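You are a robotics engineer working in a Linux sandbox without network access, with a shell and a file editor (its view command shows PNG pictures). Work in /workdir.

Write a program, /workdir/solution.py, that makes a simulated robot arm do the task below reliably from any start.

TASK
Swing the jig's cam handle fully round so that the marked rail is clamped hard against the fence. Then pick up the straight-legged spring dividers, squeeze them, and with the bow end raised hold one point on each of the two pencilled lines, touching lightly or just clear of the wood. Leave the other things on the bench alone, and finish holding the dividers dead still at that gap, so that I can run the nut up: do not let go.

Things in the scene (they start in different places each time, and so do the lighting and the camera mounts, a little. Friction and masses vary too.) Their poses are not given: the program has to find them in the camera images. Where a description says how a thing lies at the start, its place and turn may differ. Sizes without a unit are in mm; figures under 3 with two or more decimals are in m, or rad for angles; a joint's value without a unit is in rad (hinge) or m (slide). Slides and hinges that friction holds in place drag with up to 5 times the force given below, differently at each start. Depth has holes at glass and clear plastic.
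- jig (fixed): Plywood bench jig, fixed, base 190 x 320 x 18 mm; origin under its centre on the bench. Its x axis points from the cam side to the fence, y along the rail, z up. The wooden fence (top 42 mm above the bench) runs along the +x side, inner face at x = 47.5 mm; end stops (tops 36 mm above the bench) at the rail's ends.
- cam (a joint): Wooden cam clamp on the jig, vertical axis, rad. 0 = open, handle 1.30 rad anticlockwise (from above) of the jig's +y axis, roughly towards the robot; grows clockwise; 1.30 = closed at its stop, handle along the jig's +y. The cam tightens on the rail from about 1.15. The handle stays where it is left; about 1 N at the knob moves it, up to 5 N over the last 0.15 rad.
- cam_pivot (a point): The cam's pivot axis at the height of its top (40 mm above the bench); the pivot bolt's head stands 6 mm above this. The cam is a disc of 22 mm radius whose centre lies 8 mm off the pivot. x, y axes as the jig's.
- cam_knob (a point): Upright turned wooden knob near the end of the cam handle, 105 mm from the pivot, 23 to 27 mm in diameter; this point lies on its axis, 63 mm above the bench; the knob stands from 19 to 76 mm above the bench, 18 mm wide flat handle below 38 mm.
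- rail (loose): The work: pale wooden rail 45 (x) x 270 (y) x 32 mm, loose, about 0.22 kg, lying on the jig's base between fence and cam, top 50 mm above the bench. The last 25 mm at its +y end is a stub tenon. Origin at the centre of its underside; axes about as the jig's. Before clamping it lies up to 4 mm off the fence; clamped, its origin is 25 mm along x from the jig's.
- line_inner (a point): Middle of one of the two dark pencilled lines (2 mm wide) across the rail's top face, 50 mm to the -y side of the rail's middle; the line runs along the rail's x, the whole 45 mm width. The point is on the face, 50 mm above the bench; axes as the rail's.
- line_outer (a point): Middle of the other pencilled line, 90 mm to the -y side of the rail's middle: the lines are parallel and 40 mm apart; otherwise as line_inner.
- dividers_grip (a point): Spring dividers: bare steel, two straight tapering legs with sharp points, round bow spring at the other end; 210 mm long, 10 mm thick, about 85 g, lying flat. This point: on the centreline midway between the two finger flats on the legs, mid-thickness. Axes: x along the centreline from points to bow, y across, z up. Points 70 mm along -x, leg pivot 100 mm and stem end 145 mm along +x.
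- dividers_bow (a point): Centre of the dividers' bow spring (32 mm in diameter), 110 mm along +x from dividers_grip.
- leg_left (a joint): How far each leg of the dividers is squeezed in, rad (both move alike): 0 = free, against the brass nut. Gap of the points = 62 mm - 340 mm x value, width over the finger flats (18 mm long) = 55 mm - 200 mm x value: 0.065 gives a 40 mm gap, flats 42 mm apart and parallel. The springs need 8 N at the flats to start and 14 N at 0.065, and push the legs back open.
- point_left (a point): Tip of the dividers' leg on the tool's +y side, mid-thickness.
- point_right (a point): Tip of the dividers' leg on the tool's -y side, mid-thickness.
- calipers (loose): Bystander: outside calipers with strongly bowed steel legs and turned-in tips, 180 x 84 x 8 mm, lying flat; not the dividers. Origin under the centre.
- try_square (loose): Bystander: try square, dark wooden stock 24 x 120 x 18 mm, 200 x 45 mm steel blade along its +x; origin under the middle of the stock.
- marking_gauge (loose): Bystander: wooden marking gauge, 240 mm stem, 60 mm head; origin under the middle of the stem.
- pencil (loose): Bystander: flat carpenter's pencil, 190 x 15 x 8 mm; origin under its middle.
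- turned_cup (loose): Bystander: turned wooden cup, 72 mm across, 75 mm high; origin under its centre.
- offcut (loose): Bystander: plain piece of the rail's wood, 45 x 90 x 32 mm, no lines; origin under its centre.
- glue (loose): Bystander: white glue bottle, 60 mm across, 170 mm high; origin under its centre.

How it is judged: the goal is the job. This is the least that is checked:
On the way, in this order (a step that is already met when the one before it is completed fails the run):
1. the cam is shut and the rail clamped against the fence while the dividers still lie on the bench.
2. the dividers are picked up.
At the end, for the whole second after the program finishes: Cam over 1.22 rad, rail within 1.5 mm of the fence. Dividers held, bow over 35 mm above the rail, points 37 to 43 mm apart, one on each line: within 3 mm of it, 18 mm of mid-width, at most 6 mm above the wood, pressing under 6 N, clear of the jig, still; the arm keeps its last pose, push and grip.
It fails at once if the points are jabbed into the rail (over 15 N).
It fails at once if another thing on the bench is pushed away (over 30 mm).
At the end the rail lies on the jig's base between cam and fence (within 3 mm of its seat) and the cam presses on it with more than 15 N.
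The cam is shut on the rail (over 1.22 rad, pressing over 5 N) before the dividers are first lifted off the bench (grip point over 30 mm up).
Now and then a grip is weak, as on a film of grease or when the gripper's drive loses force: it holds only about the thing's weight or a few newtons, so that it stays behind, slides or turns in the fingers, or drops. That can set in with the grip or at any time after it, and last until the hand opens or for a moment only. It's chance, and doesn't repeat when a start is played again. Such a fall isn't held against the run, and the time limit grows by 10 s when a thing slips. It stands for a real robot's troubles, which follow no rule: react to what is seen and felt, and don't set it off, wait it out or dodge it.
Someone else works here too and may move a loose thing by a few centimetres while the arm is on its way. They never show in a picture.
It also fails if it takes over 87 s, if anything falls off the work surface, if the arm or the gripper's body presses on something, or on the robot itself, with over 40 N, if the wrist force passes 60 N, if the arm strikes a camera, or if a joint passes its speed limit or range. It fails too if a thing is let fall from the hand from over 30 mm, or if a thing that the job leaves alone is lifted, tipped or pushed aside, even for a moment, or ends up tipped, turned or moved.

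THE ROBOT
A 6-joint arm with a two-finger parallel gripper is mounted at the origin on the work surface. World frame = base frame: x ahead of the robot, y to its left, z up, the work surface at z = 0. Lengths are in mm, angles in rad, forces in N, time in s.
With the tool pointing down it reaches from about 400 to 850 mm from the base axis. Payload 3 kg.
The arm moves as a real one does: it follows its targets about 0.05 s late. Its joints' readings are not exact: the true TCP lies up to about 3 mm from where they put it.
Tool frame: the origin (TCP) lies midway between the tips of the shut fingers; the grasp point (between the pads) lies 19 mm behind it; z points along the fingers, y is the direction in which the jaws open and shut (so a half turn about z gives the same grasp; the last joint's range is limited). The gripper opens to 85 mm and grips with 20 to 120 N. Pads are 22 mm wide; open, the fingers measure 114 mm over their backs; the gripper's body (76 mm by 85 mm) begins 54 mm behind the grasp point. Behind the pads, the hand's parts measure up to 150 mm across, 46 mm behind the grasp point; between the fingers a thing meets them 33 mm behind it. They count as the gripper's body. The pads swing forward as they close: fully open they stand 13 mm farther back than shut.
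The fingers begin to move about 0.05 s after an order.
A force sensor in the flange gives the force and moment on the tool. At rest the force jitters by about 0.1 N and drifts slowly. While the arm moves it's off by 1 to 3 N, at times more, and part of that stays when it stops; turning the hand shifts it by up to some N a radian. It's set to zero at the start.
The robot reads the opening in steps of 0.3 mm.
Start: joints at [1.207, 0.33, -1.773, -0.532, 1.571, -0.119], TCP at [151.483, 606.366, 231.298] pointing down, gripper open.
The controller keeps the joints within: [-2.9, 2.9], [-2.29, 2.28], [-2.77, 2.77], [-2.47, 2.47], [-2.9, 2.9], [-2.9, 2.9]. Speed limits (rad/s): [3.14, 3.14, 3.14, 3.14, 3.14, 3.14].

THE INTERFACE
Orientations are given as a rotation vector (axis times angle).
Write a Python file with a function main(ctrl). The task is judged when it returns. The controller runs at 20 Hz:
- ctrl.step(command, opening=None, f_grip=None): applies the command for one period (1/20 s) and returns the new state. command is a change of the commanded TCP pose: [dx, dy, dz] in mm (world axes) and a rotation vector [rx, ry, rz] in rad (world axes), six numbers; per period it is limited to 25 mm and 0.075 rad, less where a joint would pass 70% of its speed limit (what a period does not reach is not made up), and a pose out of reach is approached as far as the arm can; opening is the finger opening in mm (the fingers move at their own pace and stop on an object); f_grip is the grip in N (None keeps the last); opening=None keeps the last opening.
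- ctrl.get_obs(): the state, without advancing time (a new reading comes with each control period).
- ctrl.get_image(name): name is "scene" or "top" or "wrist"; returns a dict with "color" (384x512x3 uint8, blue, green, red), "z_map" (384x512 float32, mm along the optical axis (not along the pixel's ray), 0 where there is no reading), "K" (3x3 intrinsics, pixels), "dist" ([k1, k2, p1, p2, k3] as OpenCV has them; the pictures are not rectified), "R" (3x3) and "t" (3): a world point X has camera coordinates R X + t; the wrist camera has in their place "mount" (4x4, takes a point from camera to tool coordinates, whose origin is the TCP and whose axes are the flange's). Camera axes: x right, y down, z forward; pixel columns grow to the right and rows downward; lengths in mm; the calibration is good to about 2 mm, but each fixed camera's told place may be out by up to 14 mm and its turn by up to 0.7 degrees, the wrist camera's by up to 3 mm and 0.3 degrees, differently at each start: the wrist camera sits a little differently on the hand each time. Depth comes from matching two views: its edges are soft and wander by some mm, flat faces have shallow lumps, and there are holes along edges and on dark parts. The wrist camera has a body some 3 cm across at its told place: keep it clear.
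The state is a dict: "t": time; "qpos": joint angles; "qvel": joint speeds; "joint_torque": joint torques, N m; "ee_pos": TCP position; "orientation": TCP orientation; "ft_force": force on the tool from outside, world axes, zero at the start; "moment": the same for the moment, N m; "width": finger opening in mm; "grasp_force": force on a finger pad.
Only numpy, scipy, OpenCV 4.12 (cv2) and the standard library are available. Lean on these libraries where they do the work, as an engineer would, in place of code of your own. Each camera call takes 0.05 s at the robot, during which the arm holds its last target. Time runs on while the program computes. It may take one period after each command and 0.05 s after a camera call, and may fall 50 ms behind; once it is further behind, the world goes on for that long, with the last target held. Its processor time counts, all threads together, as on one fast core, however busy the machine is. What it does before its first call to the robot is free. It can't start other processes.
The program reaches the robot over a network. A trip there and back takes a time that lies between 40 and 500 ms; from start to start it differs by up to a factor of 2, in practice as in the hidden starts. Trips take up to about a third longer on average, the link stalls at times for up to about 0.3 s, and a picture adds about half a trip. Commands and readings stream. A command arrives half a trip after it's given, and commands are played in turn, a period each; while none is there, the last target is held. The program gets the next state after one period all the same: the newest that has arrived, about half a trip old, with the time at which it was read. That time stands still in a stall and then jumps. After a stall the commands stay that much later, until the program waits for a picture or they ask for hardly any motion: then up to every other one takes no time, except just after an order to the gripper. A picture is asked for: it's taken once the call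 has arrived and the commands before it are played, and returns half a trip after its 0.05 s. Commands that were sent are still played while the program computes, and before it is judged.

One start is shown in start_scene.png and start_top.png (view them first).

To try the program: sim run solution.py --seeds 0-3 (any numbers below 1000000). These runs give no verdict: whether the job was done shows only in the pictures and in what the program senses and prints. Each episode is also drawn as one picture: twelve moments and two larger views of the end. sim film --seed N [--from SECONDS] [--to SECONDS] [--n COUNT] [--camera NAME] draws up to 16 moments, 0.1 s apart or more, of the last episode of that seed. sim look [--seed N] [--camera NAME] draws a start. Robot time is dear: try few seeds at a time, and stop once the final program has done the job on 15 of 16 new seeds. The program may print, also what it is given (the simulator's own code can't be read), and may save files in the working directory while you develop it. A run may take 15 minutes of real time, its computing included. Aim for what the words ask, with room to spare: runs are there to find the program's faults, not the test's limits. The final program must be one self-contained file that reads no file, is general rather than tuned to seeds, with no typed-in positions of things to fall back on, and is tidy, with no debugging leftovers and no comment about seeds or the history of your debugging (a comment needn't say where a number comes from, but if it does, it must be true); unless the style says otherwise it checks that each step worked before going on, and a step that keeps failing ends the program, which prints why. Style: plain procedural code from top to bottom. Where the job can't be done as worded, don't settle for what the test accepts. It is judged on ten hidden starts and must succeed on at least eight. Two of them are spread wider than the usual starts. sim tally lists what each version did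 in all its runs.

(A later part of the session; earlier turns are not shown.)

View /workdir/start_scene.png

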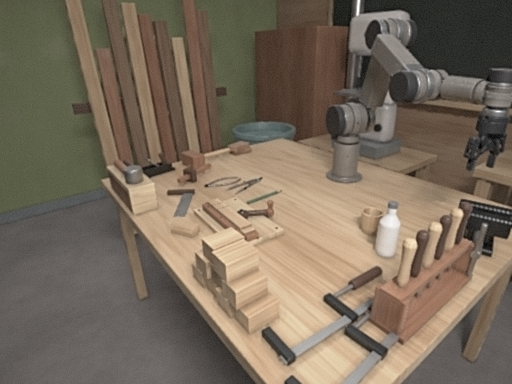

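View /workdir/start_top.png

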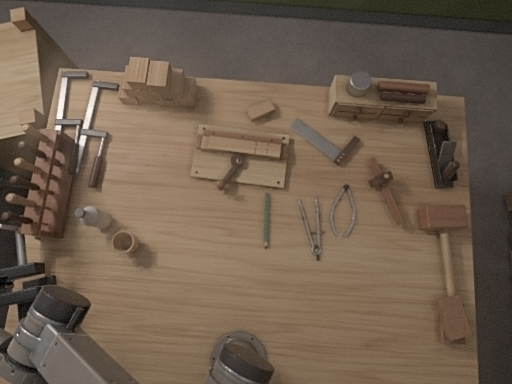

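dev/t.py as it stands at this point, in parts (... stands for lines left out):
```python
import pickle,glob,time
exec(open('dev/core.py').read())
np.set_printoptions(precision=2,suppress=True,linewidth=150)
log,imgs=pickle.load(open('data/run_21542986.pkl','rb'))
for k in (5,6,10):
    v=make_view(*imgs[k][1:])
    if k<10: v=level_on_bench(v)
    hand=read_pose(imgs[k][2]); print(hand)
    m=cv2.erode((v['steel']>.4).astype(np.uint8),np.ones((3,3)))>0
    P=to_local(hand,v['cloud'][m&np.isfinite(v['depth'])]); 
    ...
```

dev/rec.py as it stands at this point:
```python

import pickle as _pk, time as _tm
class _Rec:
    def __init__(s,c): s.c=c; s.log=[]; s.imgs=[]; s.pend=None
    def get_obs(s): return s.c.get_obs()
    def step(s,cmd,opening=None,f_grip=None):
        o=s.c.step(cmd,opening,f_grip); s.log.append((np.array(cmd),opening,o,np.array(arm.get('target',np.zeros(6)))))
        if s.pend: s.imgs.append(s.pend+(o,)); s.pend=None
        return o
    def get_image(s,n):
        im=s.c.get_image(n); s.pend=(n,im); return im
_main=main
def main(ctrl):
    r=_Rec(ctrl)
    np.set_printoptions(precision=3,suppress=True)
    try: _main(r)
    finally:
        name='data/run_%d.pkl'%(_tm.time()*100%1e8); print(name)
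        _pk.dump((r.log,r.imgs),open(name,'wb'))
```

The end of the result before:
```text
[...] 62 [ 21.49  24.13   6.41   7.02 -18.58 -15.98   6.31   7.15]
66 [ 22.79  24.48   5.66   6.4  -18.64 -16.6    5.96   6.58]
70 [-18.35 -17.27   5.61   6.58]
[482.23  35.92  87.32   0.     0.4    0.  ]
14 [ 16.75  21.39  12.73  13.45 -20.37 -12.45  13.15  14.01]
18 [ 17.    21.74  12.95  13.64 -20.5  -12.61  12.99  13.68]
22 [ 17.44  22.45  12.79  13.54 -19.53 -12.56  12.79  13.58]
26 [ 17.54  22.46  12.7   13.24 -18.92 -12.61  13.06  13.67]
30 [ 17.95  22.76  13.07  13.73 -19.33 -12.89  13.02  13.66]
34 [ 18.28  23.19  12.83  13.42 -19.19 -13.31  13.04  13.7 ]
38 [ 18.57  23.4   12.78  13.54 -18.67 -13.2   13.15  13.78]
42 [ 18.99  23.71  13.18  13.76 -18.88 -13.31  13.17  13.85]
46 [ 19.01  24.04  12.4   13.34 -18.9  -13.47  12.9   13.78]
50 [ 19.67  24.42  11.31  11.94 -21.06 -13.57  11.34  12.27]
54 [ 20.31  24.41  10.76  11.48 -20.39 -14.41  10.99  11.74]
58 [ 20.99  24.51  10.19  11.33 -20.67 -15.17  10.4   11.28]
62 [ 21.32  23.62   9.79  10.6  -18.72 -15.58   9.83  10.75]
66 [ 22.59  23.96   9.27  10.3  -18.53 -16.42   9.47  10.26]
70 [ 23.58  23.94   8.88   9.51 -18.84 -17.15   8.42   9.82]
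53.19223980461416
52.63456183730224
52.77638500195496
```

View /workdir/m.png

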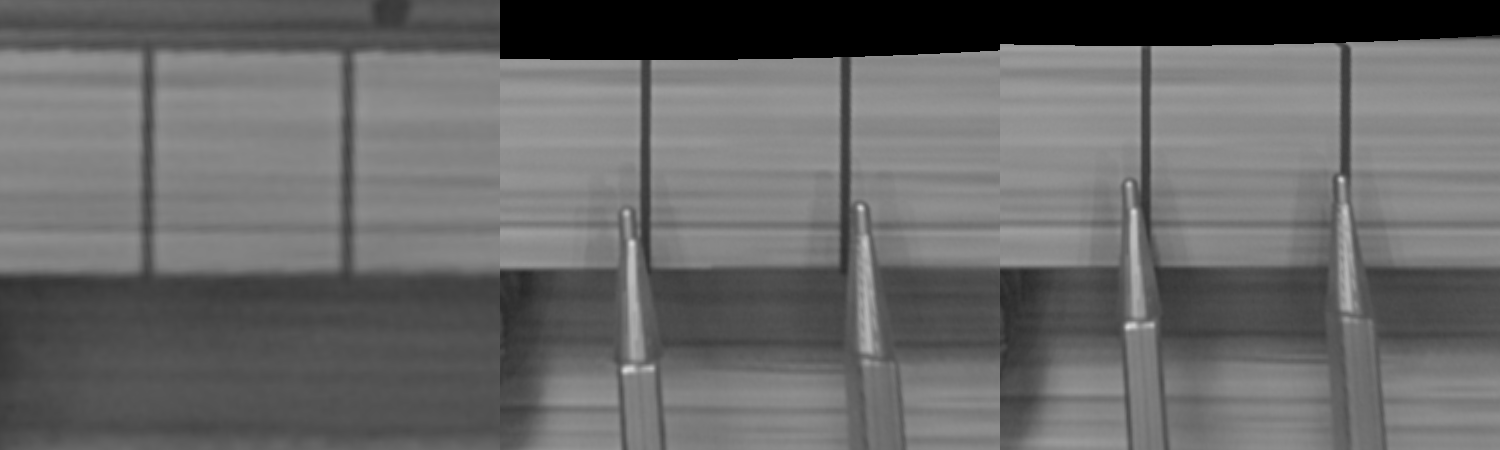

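```bash
cd /workdir; cat > solution.py <<'E'
"""Shut the jig's cam, then hold the spring dividers' points on the rail's two pencilled lines.

A pose is [x, y, z, yaw, pitch, roll] in mm and rad. The hand's pose has its origin at the TCP, x towards
the wrist camera and z up the fingers. The dividers' pose has its origin between the finger flats and x
towards the points. They are gripped with the two x axes alike, so that the wrist camera sees the points.
"""
import cv2
import numpy as np
from scipy.ndimage import distance_transform_edt, map_coordinates
from scipy.optimize import least_squares
from scipy.spatial import cKDTree
from scipy.spatial.transform import Rotation
from scipy.special import expit

cv2.setNumThreads(1)

PERIOD = 0.05
POINT_DOWN = Rotation.from_rotvec([np.pi, 0, 0])
SHOULDER_OFFSET = 74.0      # from the base axis to the plane of the arm
WRIST_LIMIT = 2.8           # turn of the last joint that may be used
SEARCH_AREA = np.array([[300.0, -650.0], [930.0, 650.0]])
VIEW_HEIGHT = 280.0
CARRY_HEIGHT = 135.0        # high enough for the bow to clear the bench even if it swings down

CAM_SHUT = 1.30
KNOB_REACH = 105.0
KNOB_DIAMETER = 25.0
KNOB_OPENING = 42.0
KNOB_PUSH_HEIGHT = 56.0     # the fingertips pass over the rail

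RAIL_MIDDLE = 25.0
RAIL_TOP = 50.0
LINES_MIDDLE = -70.0
LINE_GAP = 40.0

HALF_THICKNESS = 5.0        # of the dividers
STEM_LENGTH = 145.0
SET_SQUEEZE = 0.065
GAP_PER_OPENING = 1.7
APPROACH_OPENING = 68.0
SQUEEZE_OPENING = 41.0      # the fingers give a little under the springs' load
GRIP_FORCE = 40.0
BOW_TILT = 0.38
POINT_HEIGHT = 2.3          # of the points' middles over the wood

# The commanded pose and opening, and the hand's pose when the fingers last pressed on something.
arm = {"target": None, "opening": 85.0, "last_touch": None}


class StepFailed(Exception):
    """A step keeps failing, so the job cannot go on."""


# ---------------------------------------------------------------- poses

def make_pose(x=0.0, y=0.0, z=0.0, yaw=0.0, pitch=0.0, roll=0.0):
    return np.array([x, y, z, yaw, pitch, roll], float)


def rotation(pose):
    return Rotation.from_euler("ZYX", pose[3:])


def to_world(pose, points):
    return np.asarray(points) @ rotation(pose).as_matrix().T + pose[:3]


def to_local(pose, points):
    return (points - pose[:3]) @ rotation(pose).as_matrix()


def compose(frame, pose):
    return np.r_[to_world(frame, pose[:3]), (rotation(frame) * rotation(pose)).as_euler("ZYX")]


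def relative(frame, pose):
    return np.r_[to_local(frame, pose[:3]), (rotation(frame).inv() * rotation(pose)).as_euler("ZYX")]


def wrap(angle):
    return (angle + np.pi) % (2 * np.pi) - np.pi


def base_angle(pose):
    return np.arctan2(pose[1], pose[0]) - np.arcsin(SHOULDER_OFFSET / np.hypot(pose[0], pose[1]))


def wrist_reaches(pose, margin=0.0):
    """Whether the last joint can give the hand this pose's heading."""
    return abs(wrap(pose[3] - base_angle(pose))) + np.hypot(pose[4], pose[5]) + margin < WRIST_LIMIT


def hand_pose(state):
    turn = Rotation.from_rotvec(state["orientation"]) * POINT_DOWN.inv()
    return np.r_[state["ee_pos"], turn.as_euler("ZYX")]


def pad_setback(opening):
    """How far the fingertips stand behind the TCP: they swing on links as they open."""
    return 57.2 - np.sqrt(57.5 ** 2 - (opening / 2 - 5.5) ** 2)


# ---------------------------------------------------------------- motion

def step_to(ctrl, pose, opening=None):
    turn = rotation(pose) * rotation(arm["target"]).inv()
    state = ctrl.step(np.r_[pose[:3] - arm["target"][:3], turn.as_rotvec()], opening, GRIP_FORCE)
    arm["target"] = np.array(pose, float)
    if opening is not None:
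        arm["opening"] = opening
    if state["grasp_force"] > 0.5:
        arm["last_touch"] = hand_pose(state)
    return state


def hold(ctrl, seconds, opening=None):
    states = [step_to(ctrl, arm["target"], opening)]
    return states + [step_to(ctrl, arm["target"]) for _ in range(round(seconds / PERIOD) - 1)]


def settle(ctrl):
    """Wait until the arm stands still at its target."""
    hold(ctrl, 0.15)
    for _ in range(40):
        state = step_to(ctrl, arm["target"])
        error = relative(arm["target"], hand_pose(state))
        if np.linalg.norm(error[:3]) < 2 and abs(error[3:]).max() < 0.006 and abs(state["qvel"]).max() < 0.012:
            return state
    arm["target"] = arm["target"] + np.r_[state["ee_pos"] - arm["target"][:3], wrap(hand_pose(state) - arm["target"])[3:]]
    return state


def resting_force(ctrl):
    settle(ctrl)
    return np.mean([state["ft_force"] for state in hold(ctrl, 0.15)], axis=0)


def path_to(goal, speed=260.0):
    """A smooth straight path from the commanded pose, turning the way the last joint allows."""
    start, goal = arm["target"].copy(), np.array(goal, float)
    for pose in (start, goal):
        pose[3] = base_angle(pose) + wrap(pose[3] - base_angle(pose))
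    distance = np.linalg.norm(goal[:3] - start[:3])
    seconds = max(distance / speed, np.sqrt(distance / 250), np.linalg.norm(goal[3:] - start[3:]) / 0.9, 0.15)
    share = np.linspace(0, 1, int(seconds / PERIOD) + 2)[1:, None]
    return start + (goal - start) * share ** 2 * (3 - 2 * share)


def move(ctrl, goal, opening=None):
    for pose in path_to(goal):
        step_to(ctrl, pose, opening)
        opening = None


def follow_until_contact(ctrl, path, rest, limit):
    """Follow a path; stop and return the state if the force strays from `rest` by over `limit`."""
    for pose in path:
        state = step_to(ctrl, pose)
        if np.linalg.norm(state["ft_force"] - rest) > limit:
            return state
    return None


def grip_is_firm(state):
    return state["grasp_force"] > 8 and state["width"] < arm["opening"] + 2.5


def hand_is_empty(state):
    return state["grasp_force"] < 0.5 and state["width"] < arm["opening"] + 2.5


def carry(ctrl, goal):
    """Move with the dividers in the hand; brake and return False if the grip gives."""
    for pose in path_to(goal):
        stride = pose - arm["target"]
        if not grip_is_firm(step_to(ctrl, pose)):
            stride[3] = wrap(stride[3])
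            for share in (0.75, 0.5, 0.25):
                step_to(ctrl, arm["target"] + share * stride)
            return False
    return True


def raised_to(height):
    """The commanded pose, upright and at least this high."""
    x, y, z, yaw = arm["target"][:4]
    return make_pose(x, y, max(z, height), yaw)


# ---------------------------------------------------------------- pictures

def make_view(image, state):
    """A picture with its camera pose, its point cloud in the world and a map of what looks like steel."""
    if "mount" in image:
        tool = Rotation.from_rotvec(state["orientation"]).as_matrix()
        axes, eye = tool @ image["mount"][:3, :3], state["ee_pos"] + tool @ image["mount"][:3, 3]
    else:
        axes, eye = image["R"].T, -image["R"].T @ image["t"]
    K, dist = np.array(image["K"], float), np.array(image["dist"], float)
    depth = np.where(image["z_map"] > 0, image["z_map"], np.nan)
    pixels = np.indices(depth.shape, np.float32)[::-1].reshape(2, -1).T
    rays = cv2.undistortPoints(np.ascontiguousarray(pixels)[:, None], K, dist).reshape(*depth.shape, 2)
    cloud = (np.dstack([rays, np.ones_like(depth)]) * depth[..., None]) @ axes.T + eye
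    colour = cv2.GaussianBlur(image["color"].astype(np.float32), (0, 0), 0.6)
    warmth = (colour[..., 2] - colour[..., 0]) / (colour[..., 2] + colour[..., 0] + 6)
    steel = np.clip(1 - warmth / np.median(warmth[abs(cloud[..., 2]) < 60]), 0, 1)
    return {"axes": axes, "eye": eye, "K": K, "dist": dist, "cloud": cloud, "steel": steel,
            "grey": colour.mean(axis=2), "hand": hand_pose(state), "state": state}


def look(ctrl, camera="wrist"):
    settle(ctrl)
    image = ctrl.get_image(camera)
    return make_view(image, step_to(ctrl, arm["target"]))


def level(view):
    """Correct the camera's tilt and height so that the bench it sees lies at z = 0."""
    points = view["cloud"][::5, ::5].reshape(-1, 3)
    points = points[abs(points[:, 2]) < 30]
    design = np.c_[points[:, :2] - view["eye"][:2], np.ones(len(points))]
    plane = np.array([0, 0, np.percentile(points[:, 2], 20)])
    for band in (8, 5, 3, 3):
        near = abs(points[:, 2] - design @ plane) < band
        plane = np.linalg.lstsq(design[near], points[near, 2], rcond=None)[0]
    if abs(plane[:2]).max() > 0.025 or abs(plane[2]) > (7 if view["eye"][2] < 600 else 25):
        return view
    tilt = Rotation.from_rotvec([-plane[1], plane[0], 0]).as_matrix()
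    eye = view["eye"] - [0, 0, plane[2]]
    return dict(view, axes=tilt @ view["axes"], eye=eye, cloud=(view["cloud"] - view["eye"]) @ tilt.T + eye)


def sample(view, picture, points, order=1):
    """The picture's values where these world points appear; NaN outside it."""
    local = (points - view["eye"]) @ view["axes"]
    xy = local[..., :2] / local[..., 2:]
    xy *= 1 + view["dist"][0] * np.minimum((xy ** 2).sum(axis=-1, keepdims=True), 2)
    pixels = xy * np.diag(view["K"])[:2] + view["K"][:2, 2]
    return map_coordinates(picture, [pixels[..., 1], pixels[..., 0]], order=order, cval=np.nan)


def grid(low, high, cell, z=0.0):
    x, y = np.meshgrid(np.arange(low[0], high[0], cell), np.arange(low[1], high[1], cell), indexing="ij")
    return np.dstack([x, y, np.full(x.shape, z)])


def match_shape(plan, shape, radius, cell, yaws):
    """Best (score, x, y, yaw) of a shape, given as a function of points, in a plan view; x, y from its corner."""
    n = int(radius / cell)
    template = shape(grid([-n * cell] * 2, [(n + 0.5) * cell] * 2, cell)).astype(np.float32)
    padded = cv2.copyMakeBorder(plan.astype(np.float32), n, n, n, n, cv2.BORDER_REFLECT)
    matches = []
    for yaw in yaws:
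        turned = cv2.warpAffine(template, cv2.getRotationMatrix2D((n, n), np.degrees(yaw), 1), template.shape)
        x, y, w, h = cv2.boundingRect((turned > 1e-3).astype(np.uint8))
        part = padded[y:y + h + plan.shape[0] - 1, x:x + w + plan.shape[1] - 1]
        scores = cv2.matchTemplate(part, turned[y:y + h, x:x + w], cv2.TM_CCOEFF_NORMED)
        _, score, _, (column, row) = cv2.minMaxLoc(scores)
        matches.append((score, row * cell, column * cell, yaw))
    return max(matches)


# ---------------------------------------------------------------- the jig and its cam

def jig_height(points, rail_x=RAIL_MIDDLE, softness=2.0):
    """Height of base, fence and rail over points in the jig's frame."""
    x, y = points[..., 0], points[..., 1]
    boxes = [(18, -95, 95, -160, 160), (24, 47.5, 72, -137, 137), (32, rail_x - 22.5, rail_x + 22.5, -135, 110)]
    return sum(height * expit(np.minimum.reduce([x - x0, x1 - x, y - y0, y1 - y]) / softness)
               for height, x0, x1, y0, y1 in boxes)


def find_jig(view):
    """The jig's rough pose, from the top camera's height map."""
    cell, (low, high) = 6.0, SEARCH_AREA
    points = view["cloud"][np.isfinite(view["cloud"][..., 2])]
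    bins = [np.arange(a - cell / 2, b, cell) for a, b in zip(low, high)]
    count, total = [cv2.GaussianBlur(np.histogram2d(points[:, 0], points[:, 1], bins, weights=weights)[0], (0, 0), 0.7)
                    for weights in (None, np.clip(points[:, 2], 0, 80))]
    score, x, y, yaw = match_shape(total / (count + 1e-6), jig_height, 200, cell, np.arange(-1.6, 1.6, 0.05))
    if score < 0.6:
        raise StepFailed("the jig is not to be seen")
    return make_pose(low[0] + x, low[1] + y, 0, yaw)


def measure_jig(view, jig):
    """The jig's pose, the rail's x and the cam's pivot in its frame, and the cam's angle."""
    cloud = view["cloud"][view["cloud"][..., 2] < 85]
    local = to_local(jig, cloud)
    cloud = cloud[(local[:, 0] > -170) & (local[:, 0] < 120) & (abs(local[:, 1]) < 190)]
    some = cloud[::7]

    def misfit(p, softness):
        return jig_height(to_local(make_pose(p[0], p[1], 0, p[2]), some), p[3], softness) - some[:, 2]

    fit = np.r_[jig[:2], jig[3], RAIL_MIDDLE]
    for softness in (6.0, 1.0):
        fit = least_squares(misfit, fit, args=(softness,), loss="soft_l1", f_scale=3,
                            x_scale=[1, 1, 0.01, 1], max_nfev=15).x
    jig = make_pose(fit[0], fit[1], 0, fit[2])

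    # The pivot is the steel washer and bolt head on top of the cam, beside the middle of the rail.
    patch = grid((-42, -16), (-8, 16), 0.5, 43.0)
    washer = patch[sample(view, view["steel"], to_world(jig, patch)) > 0.5]
    if len(washer) < 100:
        raise StepFailed("the cam's pivot is not to be seen")
    pivot = washer[:, :2].mean(axis=0)
    offsets = to_local(jig, cloud[cloud[:, 2] > 70])[:, :2] - pivot
    knob = offsets[(abs(np.linalg.norm(offsets, axis=1) - KNOB_REACH) < 18) & (offsets[:, 0] < 25) & (offsets[:, 1] > 0)]
    if len(knob) < 30:
        raise StepFailed("the cam's knob is not to be seen")
    return jig, fit[3], pivot, CAM_SHUT + np.arctan2(*knob.mean(axis=0))


def knob_pose(jig, pivot, angle, height):
    """The hand astride the knob at this cam angle, with its camera on the pivot's side."""
    heading = np.pi / 2 + CAM_SHUT - angle
    x, y = pivot + KNOB_REACH * np.array([np.cos(heading), np.sin(heading)])
    pose = compose(jig, make_pose(x, y, height, heading - np.pi))
    pose[4] = np.clip((420 - np.hypot(pose[0], pose[1])) / 200, 0, 0.25)    # leaning out spares the elbow near the base
    return pose


def swing_cam(ctrl, jig, pivot, angle, firmness):
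    """Push the knob round with the inside of one finger until the cam's stop is felt."""
    move(ctrl, knob_pose(jig, pivot, angle, 100), KNOB_OPENING)
    rest = resting_force(ctrl)
    if not follow_until_contact(ctrl, path_to(knob_pose(jig, pivot, angle, KNOB_PUSH_HEIGHT), 50), rest, 8):
        lead = (KNOB_OPENING - KNOB_DIAMETER) / 2 / KNOB_REACH
        pushes = []
        while angle < CAM_SHUT + lead + 0.07:
            angle += np.interp(angle - lead, [1.05, 1.24], [0.025, 0.002])
            force = step_to(ctrl, knob_pose(jig, pivot, angle, KNOB_PUSH_HEIGHT))["ft_force"] - rest
            pushes.append(-rotation(arm["target"]).inv().apply(force)[1] * -1)
            at_stop = angle - lead > 1.25 and pushes[-1] - min(pushes[-8:]) > firmness
            if at_stop or np.linalg.norm(force) > 38:
                break
        move(ctrl, knob_pose(jig, pivot, angle - lead, KNOB_PUSH_HEIGHT))
    move(ctrl, raised_to(110))


def clamp_rail(ctrl, jig):
    """Shut the cam and see that it is shut; returns the jig's measured pose."""
    for swings in range(4):
        move(ctrl, compose(jig, make_pose(-40, -15, VIEW_HEIGHT)))
        jig, rail_x, pivot, angle = measure_jig(level(look(ctrl)), jig)
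        print(f"cam at {angle:.3f} rad, rail at x = {rail_x:.1f} mm")
        if swings and angle > CAM_SHUT - 0.035 and abs(rail_x - RAIL_MIDDLE) < 3:
            return jig
        if swings < 3:
            swing_cam(ctrl, jig, pivot, angle, firmness=7 + 6 * swings)
    raise StepFailed("the cam does not clamp the rail")


# ---------------------------------------------------------------- seeing the dividers

def leg_points(x, squeeze):
    """Points on the centre lines of the left leg, then of the right leg."""
    y = 22.3 + 0.124 * x - squeeze * (x + 100)
    return np.r_[np.c_[x, y, 0 * x], np.c_[x, -y, 0 * x]]


def dividers_model(squeeze=0.0, in_hand=False):
    """Points on the steel, points just beside it, and the height of the steel's top over the former."""
    x = np.arange(68.0, 16 if in_hand else -94, -3)
    on = leg_points(x, squeeze)
    aside = np.outer(np.tile(np.interp(x, [48, 64], [5.0, 2.8]), 2), [0, 1, 0])
    off = np.r_[on + aside, on - aside, leg_points(np.array([72.5, 73.5, 75]), squeeze)]
    top = np.tile(np.interp(x, [47, 49, 64], [4.7, 3.0, 1.3]), 2)
    if in_hand:
        return on, off, top
    angles = np.linspace(0.9, 2 * np.pi - 0.9, 20)
    ring = np.c_[np.cos(angles), np.sin(angles), 0 * angles]
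    stem = np.outer(np.arange(-142, -126, 3), [1, 0, 0])
    bow = np.r_[14 * ring - [110, 0, 0], stem]
    return np.r_[on, bow], np.r_[off, 9 * ring - [110, 0, 0]], np.r_[top, np.full(len(bow), np.nan)]


def find_dividers(view, low, high, z=HALF_THICKNESS, rejected=()):
    """Score and rough pose of the best match of the dividers' outline, lying level at height z."""
    cell, middle = 3.0, np.array([-38.0, 0, 0])
    outline = cKDTree(dividers_model()[0])

    def shape(points):
        distance = outline.query(points + middle)[0]
        return np.exp(-(distance / 4.5) ** 2) * (distance < 10)

    plane = grid(low, high, cell, z)
    steel = np.nan_to_num(sample(view, view["steel"], plane)).astype(np.float32)
    steel[sample(view, view["cloud"][..., 2], plane, 0) > 90] = 0
    ridges = cv2.GaussianBlur(cv2.morphologyEx(steel, cv2.MORPH_TOPHAT, np.ones((7, 7))), (0, 0), 0.7)
    for pose in rejected:
        ridges[np.linalg.norm(plane - to_world(pose, middle), axis=2) < 110] = 0
    ridges += 0.02 * (np.indices(ridges.shape).sum(axis=0) % 2)     # keeps blank areas from scoring
    score, x, y, yaw = match_shape(ridges, shape, 126, cell, np.arange(-np.pi, np.pi, 0.07))
    return score, compose(make_pose(low[0] + x, low[1] + y, z, yaw), make_pose(*-middle))


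def fit_dividers(view, pose, in_hand=False):
    """Refine the dividers' pose on colour and depth; returns pose, squeeze and the fit's contrast."""
    fit = np.r_[pose, SET_SQUEEZE if in_hand else 0.0]
    scale = np.array([1, 1, 1, 0.01, 0.01, 0.03, 0.005 if in_hand else 0.0001])

    def seen(points):
        """Which points are in the picture and not hidden behind something."""
        surface = sample(view, view["cloud"][..., 2], points, 0)
        return np.isfinite(sample(view, view["steel"], points)) & ~(surface > points[:, 2] + 25)

    def misfit(p, start, steel, on_seen, off_seen, surface, surface_top):
        on, off, _ = dividers_model(p[6], in_hand)
        values = sample(view, steel, to_world(p[:6], np.r_[on[on_seen], off[off_seen]]))
        wanted = np.r_[np.full(on_seen.sum(), 0.85), np.zeros(off_seen.sum())]
        heights = to_local(p[:6], surface)[:, 2] - surface_top
        return np.r_[np.nan_to_num(values - wanted), 0.2 * heights, 0.05 * (p - start) / scale]

    for blur in (5.0, 3.0, 1.5, 1.5):
        on, off, top = dividers_model(fit[6], in_hand)
        tops = to_world(fit[:6], on + np.outer(np.nan_to_num(top), [0, 0, 1]))
        surface = np.stack([sample(view, view["cloud"][..., k], tops, 0) for k in range(3)], axis=1)
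        usable = (sample(view, view["steel"], tops) > 0.5) & (top > 2) & (abs(surface[:, 2] - tops[:, 2]) < 40)
        on_seen, off_seen = seen(to_world(fit[:6], on)), seen(to_world(fit[:6], off))
        steel = cv2.GaussianBlur(view["steel"], (0, 0), blur)
        fit = least_squares(misfit, fit, args=(fit, steel, on_seen, off_seen, surface[usable], top[usable]),
                            loss="soft_l1", f_scale=0.4, x_scale=scale, max_nfev=10).x
    if on_seen.mean() < 0.5:
        return fit[:6], fit[6], 0.0
    on, off, _ = dividers_model(fit[6], in_hand)
    inside, outside = [np.nan_to_num(sample(view, view["steel"], to_world(fit[:6], points)))
                       for points in (on[on_seen], off[off_seen])]
    return fit[:6], fit[6], np.percentile(inside, 20) - np.median(outside)


def lies_flat(dividers):
    return abs(dividers[2] - HALF_THICKNESS) < 3.5 and abs(dividers[4]) < 0.05 and abs(dividers[5]) < 0.12


def look_for_dividers(ctrl, place):
    """Look down on a place; returns the view and the dividers' pose, or None."""
    yaw = place[3] if wrist_reaches(make_pose(*place[:4])) else place[3] + np.pi
    middle = to_world(make_pose(*place[:4]), [-38, 0, 0])
    move(ctrl, compose(make_pose(middle[0], middle[1], VIEW_HEIGHT, yaw), make_pose(-15, -15)), APPROACH_OPENING)
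    view = level(look(ctrl))
    for z in (HALF_THICKNESS, 35.0):
        score, pose = find_dividers(view, middle[:2] - 220, middle[:2] + 220, z)
        pose, _, contrast = fit_dividers(view, pose)
        print(f"dividers at {np.round(pose, 2)}: match {score:.2f}, contrast {contrast:.2f}")
        if contrast > 0.35:
            return view, pose
    return None


def locate_dividers(ctrl, likely_place, park):
    """Find the dividers where they are expected, or else wherever the top camera suggests."""
    found = look_for_dividers(ctrl, likely_place)
    if found:
        return found
    move(ctrl, park)
    top, rejected = level(look(ctrl, "top")), []
    for _ in range(3):
        place = find_dividers(top, *SEARCH_AREA, rejected=rejected)[1]
        found = look_for_dividers(ctrl, place) if 380 < np.hypot(place[0], place[1]) < 850 else None
        if found:
            return found
        rejected.append(place)
    raise StepFailed("the dividers are not to be found")


def free_spot(view, dividers):
    """A clear piece of bench near the dividers where they could lie with a heading the wrist reaches."""
    cell, low = 3.0, dividers[:2] - 330
    plane = grid(low, low + 660, cell)
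    height = cv2.medianBlur(np.nan_to_num(view["cloud"][..., 2]).astype(np.float32), 5)
    clear = (sample(view, height, plane, 0) < 4) & (sample(view, view["steel"], plane) < 0.4)
    crosswise = np.arange(-42.0, 43, 6)
    screw, fingers = [np.c_[np.full_like(crosswise, x), crosswise, 0 * crosswise] for x in (-45, 0)]
    body = np.r_[dividers_model()[0], screw]
    own = cKDTree(to_world(dividers, body)).query(plane, distance_upper_bound=13)[0] < 13
    room = distance_transform_edt(clear | own) * cell
    footprint = np.r_[body[::2], fingers * 1.15]

    shifts = grid((-120, -120), (121, 121), 15.0).reshape(-1, 3)
    best_merit, best = -np.inf, None
    for turn in np.arange(-1.5, 1.51, 0.15):
        level_pose = make_pose(dividers[0], dividers[1], HALF_THICKNESS, dividers[3] + turn)
        cells = ((to_world(level_pose, footprint) + shifts[:, None])[..., :2] - low) / cell
        clearances = map_coordinates(room, [cells[..., 0], cells[..., 1]], order=0).min(axis=1)
        for shift, clearance in zip(shifts, clearances):
            spot = level_pose + make_pose(*shift)
            merit = min(clearance, 35) - 0.03 * np.linalg.norm(shift) - 2 * abs(turn)
            if merit > best_merit and 440 < np.hypot(spot[0], spot[1]) < 780 and wrist_reaches(spot, 0.15):
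                best_merit, best = merit, spot
    if best_merit < 3:
        raise StepFailed("there is no room to lay the dividers down")
    return best


# ---------------------------------------------------------------- handling the dividers

def grip_dividers(ctrl, dividers, hand_turn):
    """Squeeze the dividers at their flats where they lie; hand_turn is 0, or pi for a reversed grip."""
    def hand_at(tip_height, opening=APPROACH_OPENING):
        """The hand with its fingertips this far over the dividers' middle plane."""
        return compose(dividers, make_pose(z=tip_height - pad_setback(opening), yaw=hand_turn))

    if lies_flat(dividers):
        dividers = make_pose(dividers[0], dividers[1], HALF_THICKNESS, dividers[3])
    move(ctrl, hand_at(130))
    move(ctrl, hand_at(55))
    closer, _, contrast = fit_dividers(level(look(ctrl)), dividers)
    shift = relative(dividers, closer)
    if contrast < 0.35 or np.linalg.norm(shift[:2]) > 10 or abs(shift[3]) > 0.1:
        print("the dividers are no longer where they were seen")
        return False
    on_bench = lies_flat(closer)
    dividers = make_pose(closer[0], closer[1], HALF_THICKNESS, closer[3]) if on_bench else closer

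    move(ctrl, hand_at(16))
    rest = resting_force(ctrl)
    if follow_until_contact(ctrl, path_to(hand_at(0), 20), rest, 6):
        print("the fingers met something beside the dividers")
        return False
    creep = [hand_at(tip_height) for tip_height in np.arange(0, -11 if on_bench else -4, -0.2)]
    touch = follow_until_contact(ctrl, creep, resting_force(ctrl), 3)
    tip_height = -3.0
    if touch:
        tip_height = to_local(dividers, touch["ee_pos"])[2] + pad_setback(APPROACH_OPENING) + 2.5
    move(ctrl, hand_at(tip_height))
    for opening in np.linspace(APPROACH_OPENING, SQUEEZE_OPENING, 22):
        step_to(ctrl, hand_at(tip_height, opening), opening)
    for _ in range(20):
        if grip_is_firm(step_to(ctrl, arm["target"])):
            return True
    print("the grip on the dividers is not firm")
    return False


def see_points(view):
    """World positions of the two points of the dividers in the hand, or None if they do not sit right."""
    pose, squeeze, contrast = fit_dividers(view, compose(view["hand"], make_pose(z=8)), in_hand=True)
    held = relative(view["hand"], pose)
    seated = np.linalg.norm(held[:3] - [0, 0, 8]) < 9 and abs(held[3:]).max() < 0.15
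    if contrast > 0.35 and seated and grip_is_firm(view["state"]):
        return to_world(pose, leg_points(np.array([70.0]), squeeze))
    print(f"the dividers have slipped: pose in the hand {np.round(held, 2)}, contrast {contrast:.2f}")
    return None


def see_lines(view, jig):
    """World position of the spot midway between the pencilled lines, or None. Uses the wood beyond the points."""
    local = to_local(jig, view["cloud"][::2, ::2])
    face = local[(abs(local[..., 0] - 35) < 6) & (abs(local[..., 1] - LINES_MIDDLE) < 30) & (abs(local[..., 2] - RAIL_TOP) < 9)]
    if len(face) < 100:
        return None
    top, cell = np.median(face[:, 2]), 0.25
    strip = grid((31, LINES_MIDDLE - 40), (42, LINES_MIDDLE + 40), cell, top)
    grey = sample(view, view["grey"], to_world(jig, strip))
    profile = np.median(grey[np.isfinite(grey).all(axis=1)], axis=0)
    darkness = cv2.GaussianBlur(1 - profile[None] / np.median(profile), (0, 0), 0.8 / cell)[0]
    apart = round(LINE_GAP / cell)
    first = np.argmax(darkness[:-apart] + darkness[apart:])
    if not min(darkness[first], darkness[first + apart]) > 0.15:
        return None
    return to_world(jig, [RAIL_MIDDLE, strip[0, first, 1] + LINE_GAP / 2, top])


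def set_on_lines(ctrl, jig):
    """Take the gripped dividers to the rail and steer the points on to the lines; False if they slip."""
    if not carry(ctrl, arm["target"] + make_pose(z=25)):
        return False
    view = look(ctrl)
    points = see_points(view)
    if points is None:
        return False
    hover = make_pose(yaw=jig[3], pitch=BOW_TILT)
    hover[:3] = (to_world(jig, [RAIL_MIDDLE, LINES_MIDDLE, RAIL_TOP + 16])
                 - rotation(hover).apply(to_local(view["hand"], points.mean(axis=0))))
    if not all(carry(ctrl, pose) for pose in (raised_to(CARRY_HEIGHT), np.r_[hover[:2], CARRY_HEIGHT, hover[3:]], hover)):
        return False

    before = None
    for _ in range(12):
        view = look(ctrl)
        points = see_points(view)
        if points is None:
            return False
        lines = see_lines(view, jig)
        if lines is None:
            raise StepFailed("the pencilled lines are not to be seen")
        error = rotation(jig).inv().apply(lines + [0, 0, POINT_HEIGHT] - points.mean(axis=0))
        gap = np.linalg.norm(points[0] - points[1])
        print(f"points {gap:.1f} mm apart, {np.round(-error, 1)} mm from their aim")
        if (abs(error) < [4, 0.7, 1.0]).all() and abs(gap - LINE_GAP) < 0.8:
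            if before is not None and abs(points - before)[:, 1:].max() < 0.6:
                return True
            before = points
            hold(ctrl, 0.3)
            continue
        before = None
        if abs(gap - LINE_GAP) > 0.5:
            hold(ctrl, PERIOD, arm["opening"] + np.clip((LINE_GAP - gap) / GAP_PER_OPENING, -1.5, 1.5))
        goal = arm["target"] + make_pose(*rotation(jig).apply(error * (abs(error) > [2, 0.3, 0.4])))
        if follow_until_contact(ctrl, path_to(goal, 15), view["state"]["ft_force"], 5):
            move(ctrl, arm["target"] + make_pose(z=4))
    print("the points do not come to rest on the lines")
    return False


def lay_down(ctrl, spot, hand_turn):
    """Lay the dividers on the bench at a spot, unless they have already gone from the hand."""
    def hand_at(height):
        """On an arc about the stem's end, so that a drooping bow lands in its place and turns back."""
        behind = STEM_LENGTH - np.sqrt(STEM_LENGTH ** 2 - height ** 2)
        return compose(spot, make_pose(-behind, 0, height - HALF_THICKNESS, hand_turn))

    if hand_is_empty(settle(ctrl)):
        return
    away = relative(hand_at(0), arm["target"])
    height = np.clip(away[2], 8, CARRY_HEIGHT)
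    if np.linalg.norm(away[:2]) > 15 or abs(away[3]) > 0.1:
        height = CARRY_HEIGHT
        move(ctrl, raised_to(height))
    move(ctrl, hand_at(height))
    if hand_is_empty(settle(ctrl)):
        return
    heights = [height]
    while heights[-1] > -5:
        heights.append(heights[-1] - np.interp(heights[-1], [4, 30, 90, CARRY_HEIGHT], [0.25, 3, 4, 1.5]))
    follow_until_contact(ctrl, map(hand_at, heights), resting_force(ctrl), 7)


def let_go(ctrl):
    for opening in np.linspace(arm["opening"], APPROACH_OPENING, 10):
        step_to(ctrl, arm["target"], opening)
    hold(ctrl, 0.3)
    move(ctrl, compose(arm["target"], make_pose(z=40)))
    move(ctrl, raised_to(CARRY_HEIGHT))


def present_dividers(ctrl, jig, likely_place, park):
    """Pick the dividers up and set them on the lines; after a slip, lay them down and start afresh."""
    spot = None
    for _ in range(6):
        view, dividers = locate_dividers(ctrl, likely_place, park)
        # With the points towards the robot the wrist runs out of travel: they are first re-laid with a reversed grip.
        hand_turn = 0.0 if wrist_reaches(dividers) else np.pi
        if lies_flat(dividers) and not hand_turn:
            spot = make_pose(dividers[0], dividers[1], HALF_THICKNESS, dividers[3])
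        elif lies_flat(dividers) or spot is None:
            spot = free_spot(view, dividers)
        likely_place = dividers
        if grip_dividers(ctrl, dividers, hand_turn):
            if not hand_turn and set_on_lines(ctrl, jig):
                return
            print("laying the dividers down to grip them afresh")
            lay_down(ctrl, spot, hand_turn)
            likely_place = arm["last_touch"] + make_pose(yaw=hand_turn)
        let_go(ctrl)
    raise StepFailed("the dividers cannot be held on the lines")


def main(ctrl):
    for _ in range(5):
        state = ctrl.step(np.zeros(6))
    arm["target"] = hand_pose(state)
    park = raised_to(VIEW_HEIGHT + 20)
    try:
        top = level(look(ctrl, "top"))
        jig = find_jig(top)
        likely_place = find_dividers(top, *SEARCH_AREA)[1]
        move(ctrl, park)
        jig = clamp_rail(ctrl, jig)
        present_dividers(ctrl, jig, likely_place, park)
        print("holding the dividers on the lines")
    except StepFailed as reason:
        print("stopped:", reason)
E
cat > dev/t.py <<'E'
import pickle,glob,time
from solution import *
np.set_printoptions(precision=2,suppress=True,linewidth=150)
log,imgs=pickle.load(open('data/run_21542986.pkl','rb'))
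V=lambda k:make_view(*imgs[k][1:])
top=level(V(0)); j=find_jig(top); print(j,find_dividers(top,*SEARCH_AREA))
s,d=find_dividers(top,*SEARCH_AREA); print('second',find_dividers(top,*SEARCH_AREA,rejected=[d]))
for k in (1,3): r=measure_jig(level(V(k)),j); print(r)
jig=r[0]
t=time.time();v=level(V(4));s,d=find_dividers(v,d[:2]-220,d[:2]+220);print(s,d,time.time()-t);r=fit_dividers(v,d);print(r,time.time()-t)
t=time.time();print(free_spot(v,r[0]),time.time()-t)
s,d2=find_dividers(v,d[:2]-220,d[:2]+220,35.);print(s,d2,fit_dividers(v,d2))
print(fit_dividers(level(V(5)),r[0]))
for k in range(6,17):
    t=time.time();v=V(k);p,sq,c=fit_dividers(v,compose(v['hand'],make_pose(z=8)),True);P=see_points(v)
    L=see_lines(v,jig) if k>8 else None
    print(k,relative(v['hand'],p),round(sq,4),round(c,2),np.linalg.norm(P[0]-P[1]).round(2),to_local(v['hand'],P.mean(0)),None if L is None else (L,P.mean(0)-L),round(time.time()-t,2))
log,imgs=pickle.load(open(glob.glob('data/probe*')[0],'rb'))
v=level(V(5)); s,d=find_dividers(v,(300,-600),(750,-280)); print('calipers',s,d,fit_dividers(v,d))
E
PYTHONPATH=. python3 dev/t.py
```

```text
Traceback (most recent call last):
  File "/workdir/dev/t.py", line 2, in <module>
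    from solution import *
  File "/workdir/solution.py", line 7, in <module>
    import cv2
ModuleNotFoundError: No module named 'cv2'
```

```bash
cd /workdir; sed -i 's/apply(force)\[1\] \* -1)/apply(force)[1])/' solution.py; sed -i '1i import sys; sys.path.insert(0,".")' dev/t.py; python3 dev/t.py
```

```text
[516.   112.     0.     0.05   0.     0.  ] (0.8020526766777039, array([ 463.14, -261.77,    5.  ,   -1.46,    0.  ,    0.  ]))
second (0.5043154358863831, array([590.18, 146.19,   5.  ,  -1.67,   0.  ,   0.  ]))
(array([522.96, 106.62,   0.  ,   0.01,   0.  ,   0.  ]), np.float64(24.510480315316418), array([-22.99,  -0.35]), np.float64(0.3788182046089026))
(array([523.62, 106.26,   0.  ,   0.  ,   0.  ,   0.  ]), np.float64(25.55985534376742), array([-23.72,  -0.55]), np.float64(1.296247479676741))
0.899382472038269 [ 466.28 -264.55    5.     -1.46    0.      0.  ] 0.13565897941589355
(array([ 466.8 , -266.72,    4.68,   -1.47,   -0.  ,   -0.01]), np.float64(-0.0013431797124981851), np.float32(0.67502093)) 0.24422216415405273
[ 496.8  -251.72    5.     -2.52    0.      0.  ] 0.07089591026306152
0.8354638814926147 [ 469.42 -279.32   35.     -1.46    0.      0.  ] (array([ 466.79, -266.64,    4.71,   -1.47,   -0.  ,   -0.01]), np.float64(-0.0012632615296781955), np.float32(0.67104894))
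(array([ 466.64, -264.38,    5.22,   -1.47,   -0.  ,   -0.01]), np.float64(-0.001202372177756467), np.float32(0.7684798))
6 [-0.3   1.21  8.54  0.03  0.    0.  ] 0.0589 0.78 41.92 [69.68  3.14  8.22] None 0.24
7 [-0.25  1.09  8.05  0.03 -0.01  0.01] 0.0592 0.76 41.83 [69.72  3.16  8.77] None 0.23
8 [-0.13  0.99  8.24  0.03 -0.01 -0.  ] 0.0591 0.7 41.86 [69.83  3.29  8.67] None 0.18
9 [ 0.69  1.27  8.2   0.02 -0.01  0.  ] 0.0591 0.75 41.85 [70.67  2.97  8.66] (array([548.93,  36.37,  52.88]), array([ 1.71,  2.91, 50.22])) 0.21
10 [-0.38  0.81  8.35  0.03 -0.01 -0.  ] 0.0602 0.76 41.49 [69.58  3.11  8.93] (array([548.93,  36.62,  52.68]), array([ 0.86,  2.73, 15.81])) 0.2
11 [-0.2   0.81  7.9   0.03 -0.02  0.  ] 0.0599 0.78 41.6 [69.76  3.08  9.14] (array([548.93,  36.62,  52.79]), array([1.07, 2.71, 9.12])) 0.19
12 [-0.59  1.06  8.37  0.03 -0.01 -0.01] 0.0601 0.8 41.52 [69.38  3.04  9.08] (array([548.93,  36.62,  52.79]), array([0.66, 2.42, 5.07])) 0.17
13 [-1.22  1.17  8.58  0.03 -0.   -0.01] 0.0601 0.79 41.51 [68.75  2.95  8.67] (array([548.93,  36.62,  52.78]), array([-0.16,  2.34,  2.86])) 0.21
14 [-1.32  1.15  8.47  0.03 -0.02 -0.01] 0.0602 0.78 41.48 [68.65  2.91  9.63] (array([548.93,  36.62,  52.81]), array([0.16, 2.56, 1.78])) 0.21
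15 [-1.37  1.21  8.61  0.02 -0.04 -0.01] 0.0603 0.77 41.44 [68.55  2.7  11.48] (array([548.93,  36.62,  52.77]), array([0.82, 2.35, 1.59])) 0.2
16 [-0.75  1.24  8.75  0.01 -0.08 -0.01] 0.0598 0.78 41.62 [69.02  2.25 14.27] (array([548.93,  36.62,  52.77]), array([2.35, 1.91, 1.24])) 0.18
calipers 0.37717682123184204 [ 493.71 -346.7     5.      2.95    0.      0.  ] (array([ 489.42, -345.49,   -0.69,    2.92,    0.03,    0.07]), np.float64(-0.00023237626704424158), np.float32(-0.0073442655))
```

```bash
cd /workdir; sed -i 's/^SQUEEZE_OPENING = 41.0 /SQUEEZE_OPENING = 41.1 /' solution.py; cat > dev/rec.py <<'E'

import pickle as _pk, time as _tm, builtins as _b
class _Rec:
    def __init__(s,c): s.c=c; s.log=[]; s.imgs=[]; s.pend=None; s.t=0
    def get_obs(s): return s.c.get_obs()
    def step(s,cmd,opening=None,f_grip=None):
        o=s.c.step(cmd,opening,f_grip); s.t=o['t']; s.log.append((np.array(cmd),opening,o,arm['target']))
        if s.pend: s.imgs.append(s.pend+(o,)); s.pend=None
        return o
    def get_image(s,n):
        im=s.c.get_image(n); s.pend=(n,im); return im
_main=main
def main(ctrl):
    global print
    r=_Rec(ctrl)
    print=lambda *a:_b.print('%.1f [%d]'%(r.t,len(r.imgs)-1),*a)
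    np.set_printoptions(precision=3,suppress=True)
    try: _main(r)
    finally:
        name='data/run_%d.pkl'%(_tm.time()*100%1e8); print(name)
        _pk.dump((r.log,r.imgs),open(name,'wb'))
E
cat solution.py dev/rec.py > dev/try.py; sim run dev/try.py --seeds 2-4
```

```text
seed 2: ran (41.98 s, 0.9 s of it while the program computed)
  peaks (forces smoothed over 0.04 s; joint_speed as a share of its limit): {'wrist_N': 47.2, 'joint_speed': 0.49}; upsets: ['dividers was moved 19 mm at 20.2 s']
  printed:
    4.7 [1] cam at 0.029 rad, rail at x = 23.8 mm
    16.7 [2] cam at 1.312 rad, rail at x = 25.5 mm
    19.5 [3] dividers at [ 506.13 -384.06    4.4     0.75   -0.01   -0.  ]: match 0.85, contrast 0.65
    21.6 [4] the dividers are no longer where they were seen
    24.9 [5] dividers at [ 522.68 -393.19    4.5     0.75    0.      0.  ]: match 0.86, contrast 0.66
    37.3 [8] points 40.6 mm apart, [-0.1  0.1 12.3] mm from their aim
    38.9 [9] points 39.7 mm apart, [-0.7  0.3  0.1] mm from their aim
    39.7 [10] points 40.0 mm apart, [-1.   0.1 -0.6] mm from their aim
    40.5 [11] points 39.9 mm apart, [-0.7  0.2 -0.5] mm from their aim
    40.5 [11] holding the dividers on the lines
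    40.5 [11] data/run_21588800.pkl
seed 3: ran (36.24 s, 0.63 s of it while the program computed)
  peaks (forces smoothed over 0.04 s; joint_speed as a share of its limit): {'wrist_N': 25.84, 'joint_speed': 0.47}; upsets: ['dividers was moved 25 mm at 18.1 s']
  printed:
    4.2 [1] cam at 0.082 rad, rail at x = 23.4 mm
    15.5 [2] cam at 1.311 rad, rail at x = 25.4 mm
    18.9 [3] dividers at [ 486.11 -289.35    4.5    -2.46   -0.      0.01]: match 0.83, contrast 0.68
    31.7 [6] points 40.3 mm apart, [1.8 1.6 9.5] mm from their aim
    33.1 [7] points 40.1 mm apart, [ 0.2 -0.1  0.6] mm from their aim
    34.0 [8] points 40.3 mm apart, [ 0.9 -0.7  0. ] mm from their aim
    34.8 [9] points 40.3 mm apart, [ 1.2 -0.6  0.5] mm from their aim
    34.8 [9] holding the dividers on the lines
    34.8 [9] data/run_21588121.pkl
seed 4: ran (39.01 s, 0.63 s of it while the program computed)
  peaks (forces smoothed over 0.04 s; joint_speed as a share of its limit): {'wrist_N': 32.16, 'joint_speed': 0.47}
  printed:
    5.0 [1] cam at 0.379 rad, rail at x = 23.1 mm
    15.4 [2] cam at 1.300 rad, rail at x = 25.3 mm
    19.9 [3] dividers at [ 563.97 -218.85    4.2     3.02   -0.     -0.01]: match 0.90, contrast 0.61
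    33.5 [6] points 40.2 mm apart, [-0.   1.2 14.8] mm from their aim
    35.1 [7] points 40.3 mm apart, [-0.2  0.8 -0.3] mm from their aim
    35.8 [8] points 39.9 mm apart, [-0.1  0.3  0.3] mm from their aim
    36.6 [9] points 40.2 mm apart, [-0.3 -0.5 -0.4] mm from their aim
    37.6 [10] points 40.2 mm apart, [-0.2 -0.4 -0.3] mm from their aim
    37.6 [10] holding the dividers on the lines
    37.6 [10] data/run_21588405.pkl
seed 2 drawn, picture: /workdir/pics/film_6_2.png
seed 3 drawn, picture: /workdir/pics/film_6_3.png
seed 4 drawn, picture: /workdir/pics/film_6_4.png
3 run
```

```bash
cd /workdir; cat > dev/f.py <<'E'
import sys; sys.path.insert(0,'.')
import pickle
from solution import *
np.set_printoptions(precision=1,suppress=True,linewidth=150)
log,imgs=pickle.load(open(sys.argv[1],'rb'))
F=np.array([l[2]['ft_force'] for l in log]);t=np.array([l[2]['t'] for l in log])
n=np.linalg.norm(F,axis=1)
for i in range(len(log)):
    if n[max(0,i-2):i+3].max()>float(sys.argv[2]):
        _,op,o,tg=log[i]; print(round(t[i],2),tg[:3],o['ee_pos']-tg[:3],rotation(tg).inv().apply(F[i]),round(o['width'],1),round(o['grasp_force'],1))
E
python3 dev/f.py data/run_21588800.pkl 16; echo;  python3 dev/f.py data/run_21588405.pkl 15
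```

View /workdir/pics/film_6_2.png

```text
13.34 [590.8 175.1  56. ] [-1.1  1.   0.4] [ -3.8 -12.5   3. ] 42.1 4.9
13.38 [591. 175.  56.] [-1.3  1.1  0.4] [ -2.3 -14.7   4.6] 42.1 5.9
13.44 [591.2 174.9  56. ] [-1.4  1.1  0.3] [ -1.  -17.5   6.8] 42.1 7.3
13.49 [591.4 174.9  56. ] [-1.5  1.2  0.2] [ -0.1 -20.1   8.9] 42.1 8.6
13.53 [590.1 175.2  56. ] [-0.2  0.8  0.2] [  0.5 -22.5  10.4] 42.1 9.6
13.59 [587.3 176.   56. ] [ 2.7 -0.   0.1] [  1.8 -25.4  12.4] 42.1 11.1
13.64 [584.5 176.9  56. ] [ 5.6 -0.9  0.1] [  1.  -27.   14.6] 42.1 12.3
13.69 [583.2 177.2  56. ] [ 6.9 -1.2  0.1] [  1.3 -27.8  15.6] 42.1 12.8
13.73 [583.2 177.2  57.5] [ 6.9 -1.2 -1.4] [  0.  -27.6  15.5] 42.1 12.7
13.79 [583.2 177.2  61.6] [ 5.8 -1.6 -6.4] [ 0.9 -0.6  0.1] 42.1 0.0
13.84 [583.2 177.2  67.7] [  3.1  -2.1 -14.4] [ 0.6 -2.  -0.6] 42.1 0.0
31.22 [ 520.9 -394.9   -8.1] [0.1 0.3 1.9] [-1.8  3.5  5.7] 68.0 2.9
31.26 [ 520.9 -394.9   -8.3] [0.2 0.3 2.1] [-1.8  5.9  9.3] 68.0 4.7
31.32 [ 520.9 -394.9   -7.1] [0.2 0.2 0.9] [-2.6 11.2 15.8] 68.0 7.9
31.35 [ 520.9 -394.9   -4.8] [ 0.2  0.2 -1.4] [-2.8 14.2 18.9] 68.0 9.6
31.38 [ 520.9 -394.9   -3.6] [ 0.2  0.2 -2.6] [-2.9 17.  22.6] 68.0 11.3
31.47 [ 520.9 -394.9   -3.6] [ 0.3  0.2 -2.7] [-3.3 22.4 29.4] 68.0 14.6
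31.52 [ 520.9 -394.9   -3.3] [ 0.3  0.1 -3.1] [-4.2 26.9 34.8] 68.0 17.6
31.55 [ 520.9 -394.9   -2.9] [ 0.4  0.1 -3.4] [-4.5 28.7 36.5] 68.0 18.5
31.62 [ 520.9 -394.9   -2.6] [ 0.4  0.1 -3.7] [-4.5 28.4 37.3] 68.0 18.8
31.67 [ 520.9 -394.9   -2.2] [ 0.4  0.1 -4. ] [-4.2 26.3 31.8] 68.0 16.5
31.71 [ 520.9 -394.9   -1.9] [ 0.5 -0.  -4.1] [-0.7 -0.3 -0.7] 68.0 0.0
31.77 [ 520.9 -394.9   -1.6] [ 0.5 -0.  -4.1] [-0.6 -0.6 -0.3] 67.1 0.0

12.3 [632.3 165.8  56. ] [-1.3  1.9  0.4] [-7.2 -5.2  0.7] 42.1 4.7
12.36 [632.5 165.8  56. ] [-1.4  1.9  0.4] [-6.4 -8.6  3.9] 42.1 6.4
12.44 [632.7 165.8  56. ] [-1.4  1.9  0.3] [ -5.  -13.8   6.8] 42.1 8.8
12.49 [631.4 165.9  56. ] [-0.1  1.8  0.2] [ -4.1 -15.6   8.2] 42.1 9.9
12.52 [628.4 166.1  56. ] [2.9 1.5 0.2] [ -4.2 -16.8   9.3] 42.1 10.7
12.58 [625.5 166.3  56. ] [5.9 1.3 0.2] [ -3.9 -19.6  11.5] 42.1 12.1
12.64 [624.2 166.4  56. ] [7.2 1.2 0.2] [ -5.5 -19.8  11.8] 42.1 12.0
12.7 [624.2 166.4  57.5] [ 5.6  0.6 -2.8] [-4.   4.7  0.3] 42.1 0.0
12.73 [624.2 166.4  61.6] [ 3.5  0.3 -8.1] [-4.4  4.1 -1.1] 42.1 0.0
25.58 [ 566.6 -219.3   -7.5] [0.2 0.3 1.3] [-0.2 -1.7  6.1] 68.0 2.8
25.62 [ 566.6 -219.3   -7.7] [0.2 0.3 1.4] [ 2.4 -2.3  9.7] 68.0 4.7
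25.68 [ 566.6 -219.3   -6.6] [0.3 0.2 0.3] [ 8.7 -4.3 16.8] 68.0 8.2
25.74 [ 566.6 -219.3   -4.7] [ 0.3  0.2 -1.6] [15.3 -6.  23.9] 68.0 11.8
25.77 [ 566.6 -219.3   -3.7] [ 0.3  0.2 -2.6] [16.8 -6.5 23.9] 68.0 11.8
25.83 [ 566.6 -219.3   -3.7] [ 0.3  0.2 -2.6] [16.7 -6.6 24.2] 68.0 11.9
25.85 [ 566.6 -219.3   -3.3] [ 0.3  0.2 -3. ] [16.  -6.4 23.1] 68.0 11.6
25.92 [ 566.6 -219.3   -3. ] [ 0.6  0.1 -2.7] [-4.5 -0.7  1.1] 68.0 0.0
25.96 [ 566.6 -219.3   -2.7] [ 0.7  0.1 -2.9] [-4.8 -0.9  0.6] 68.0 0.0
```

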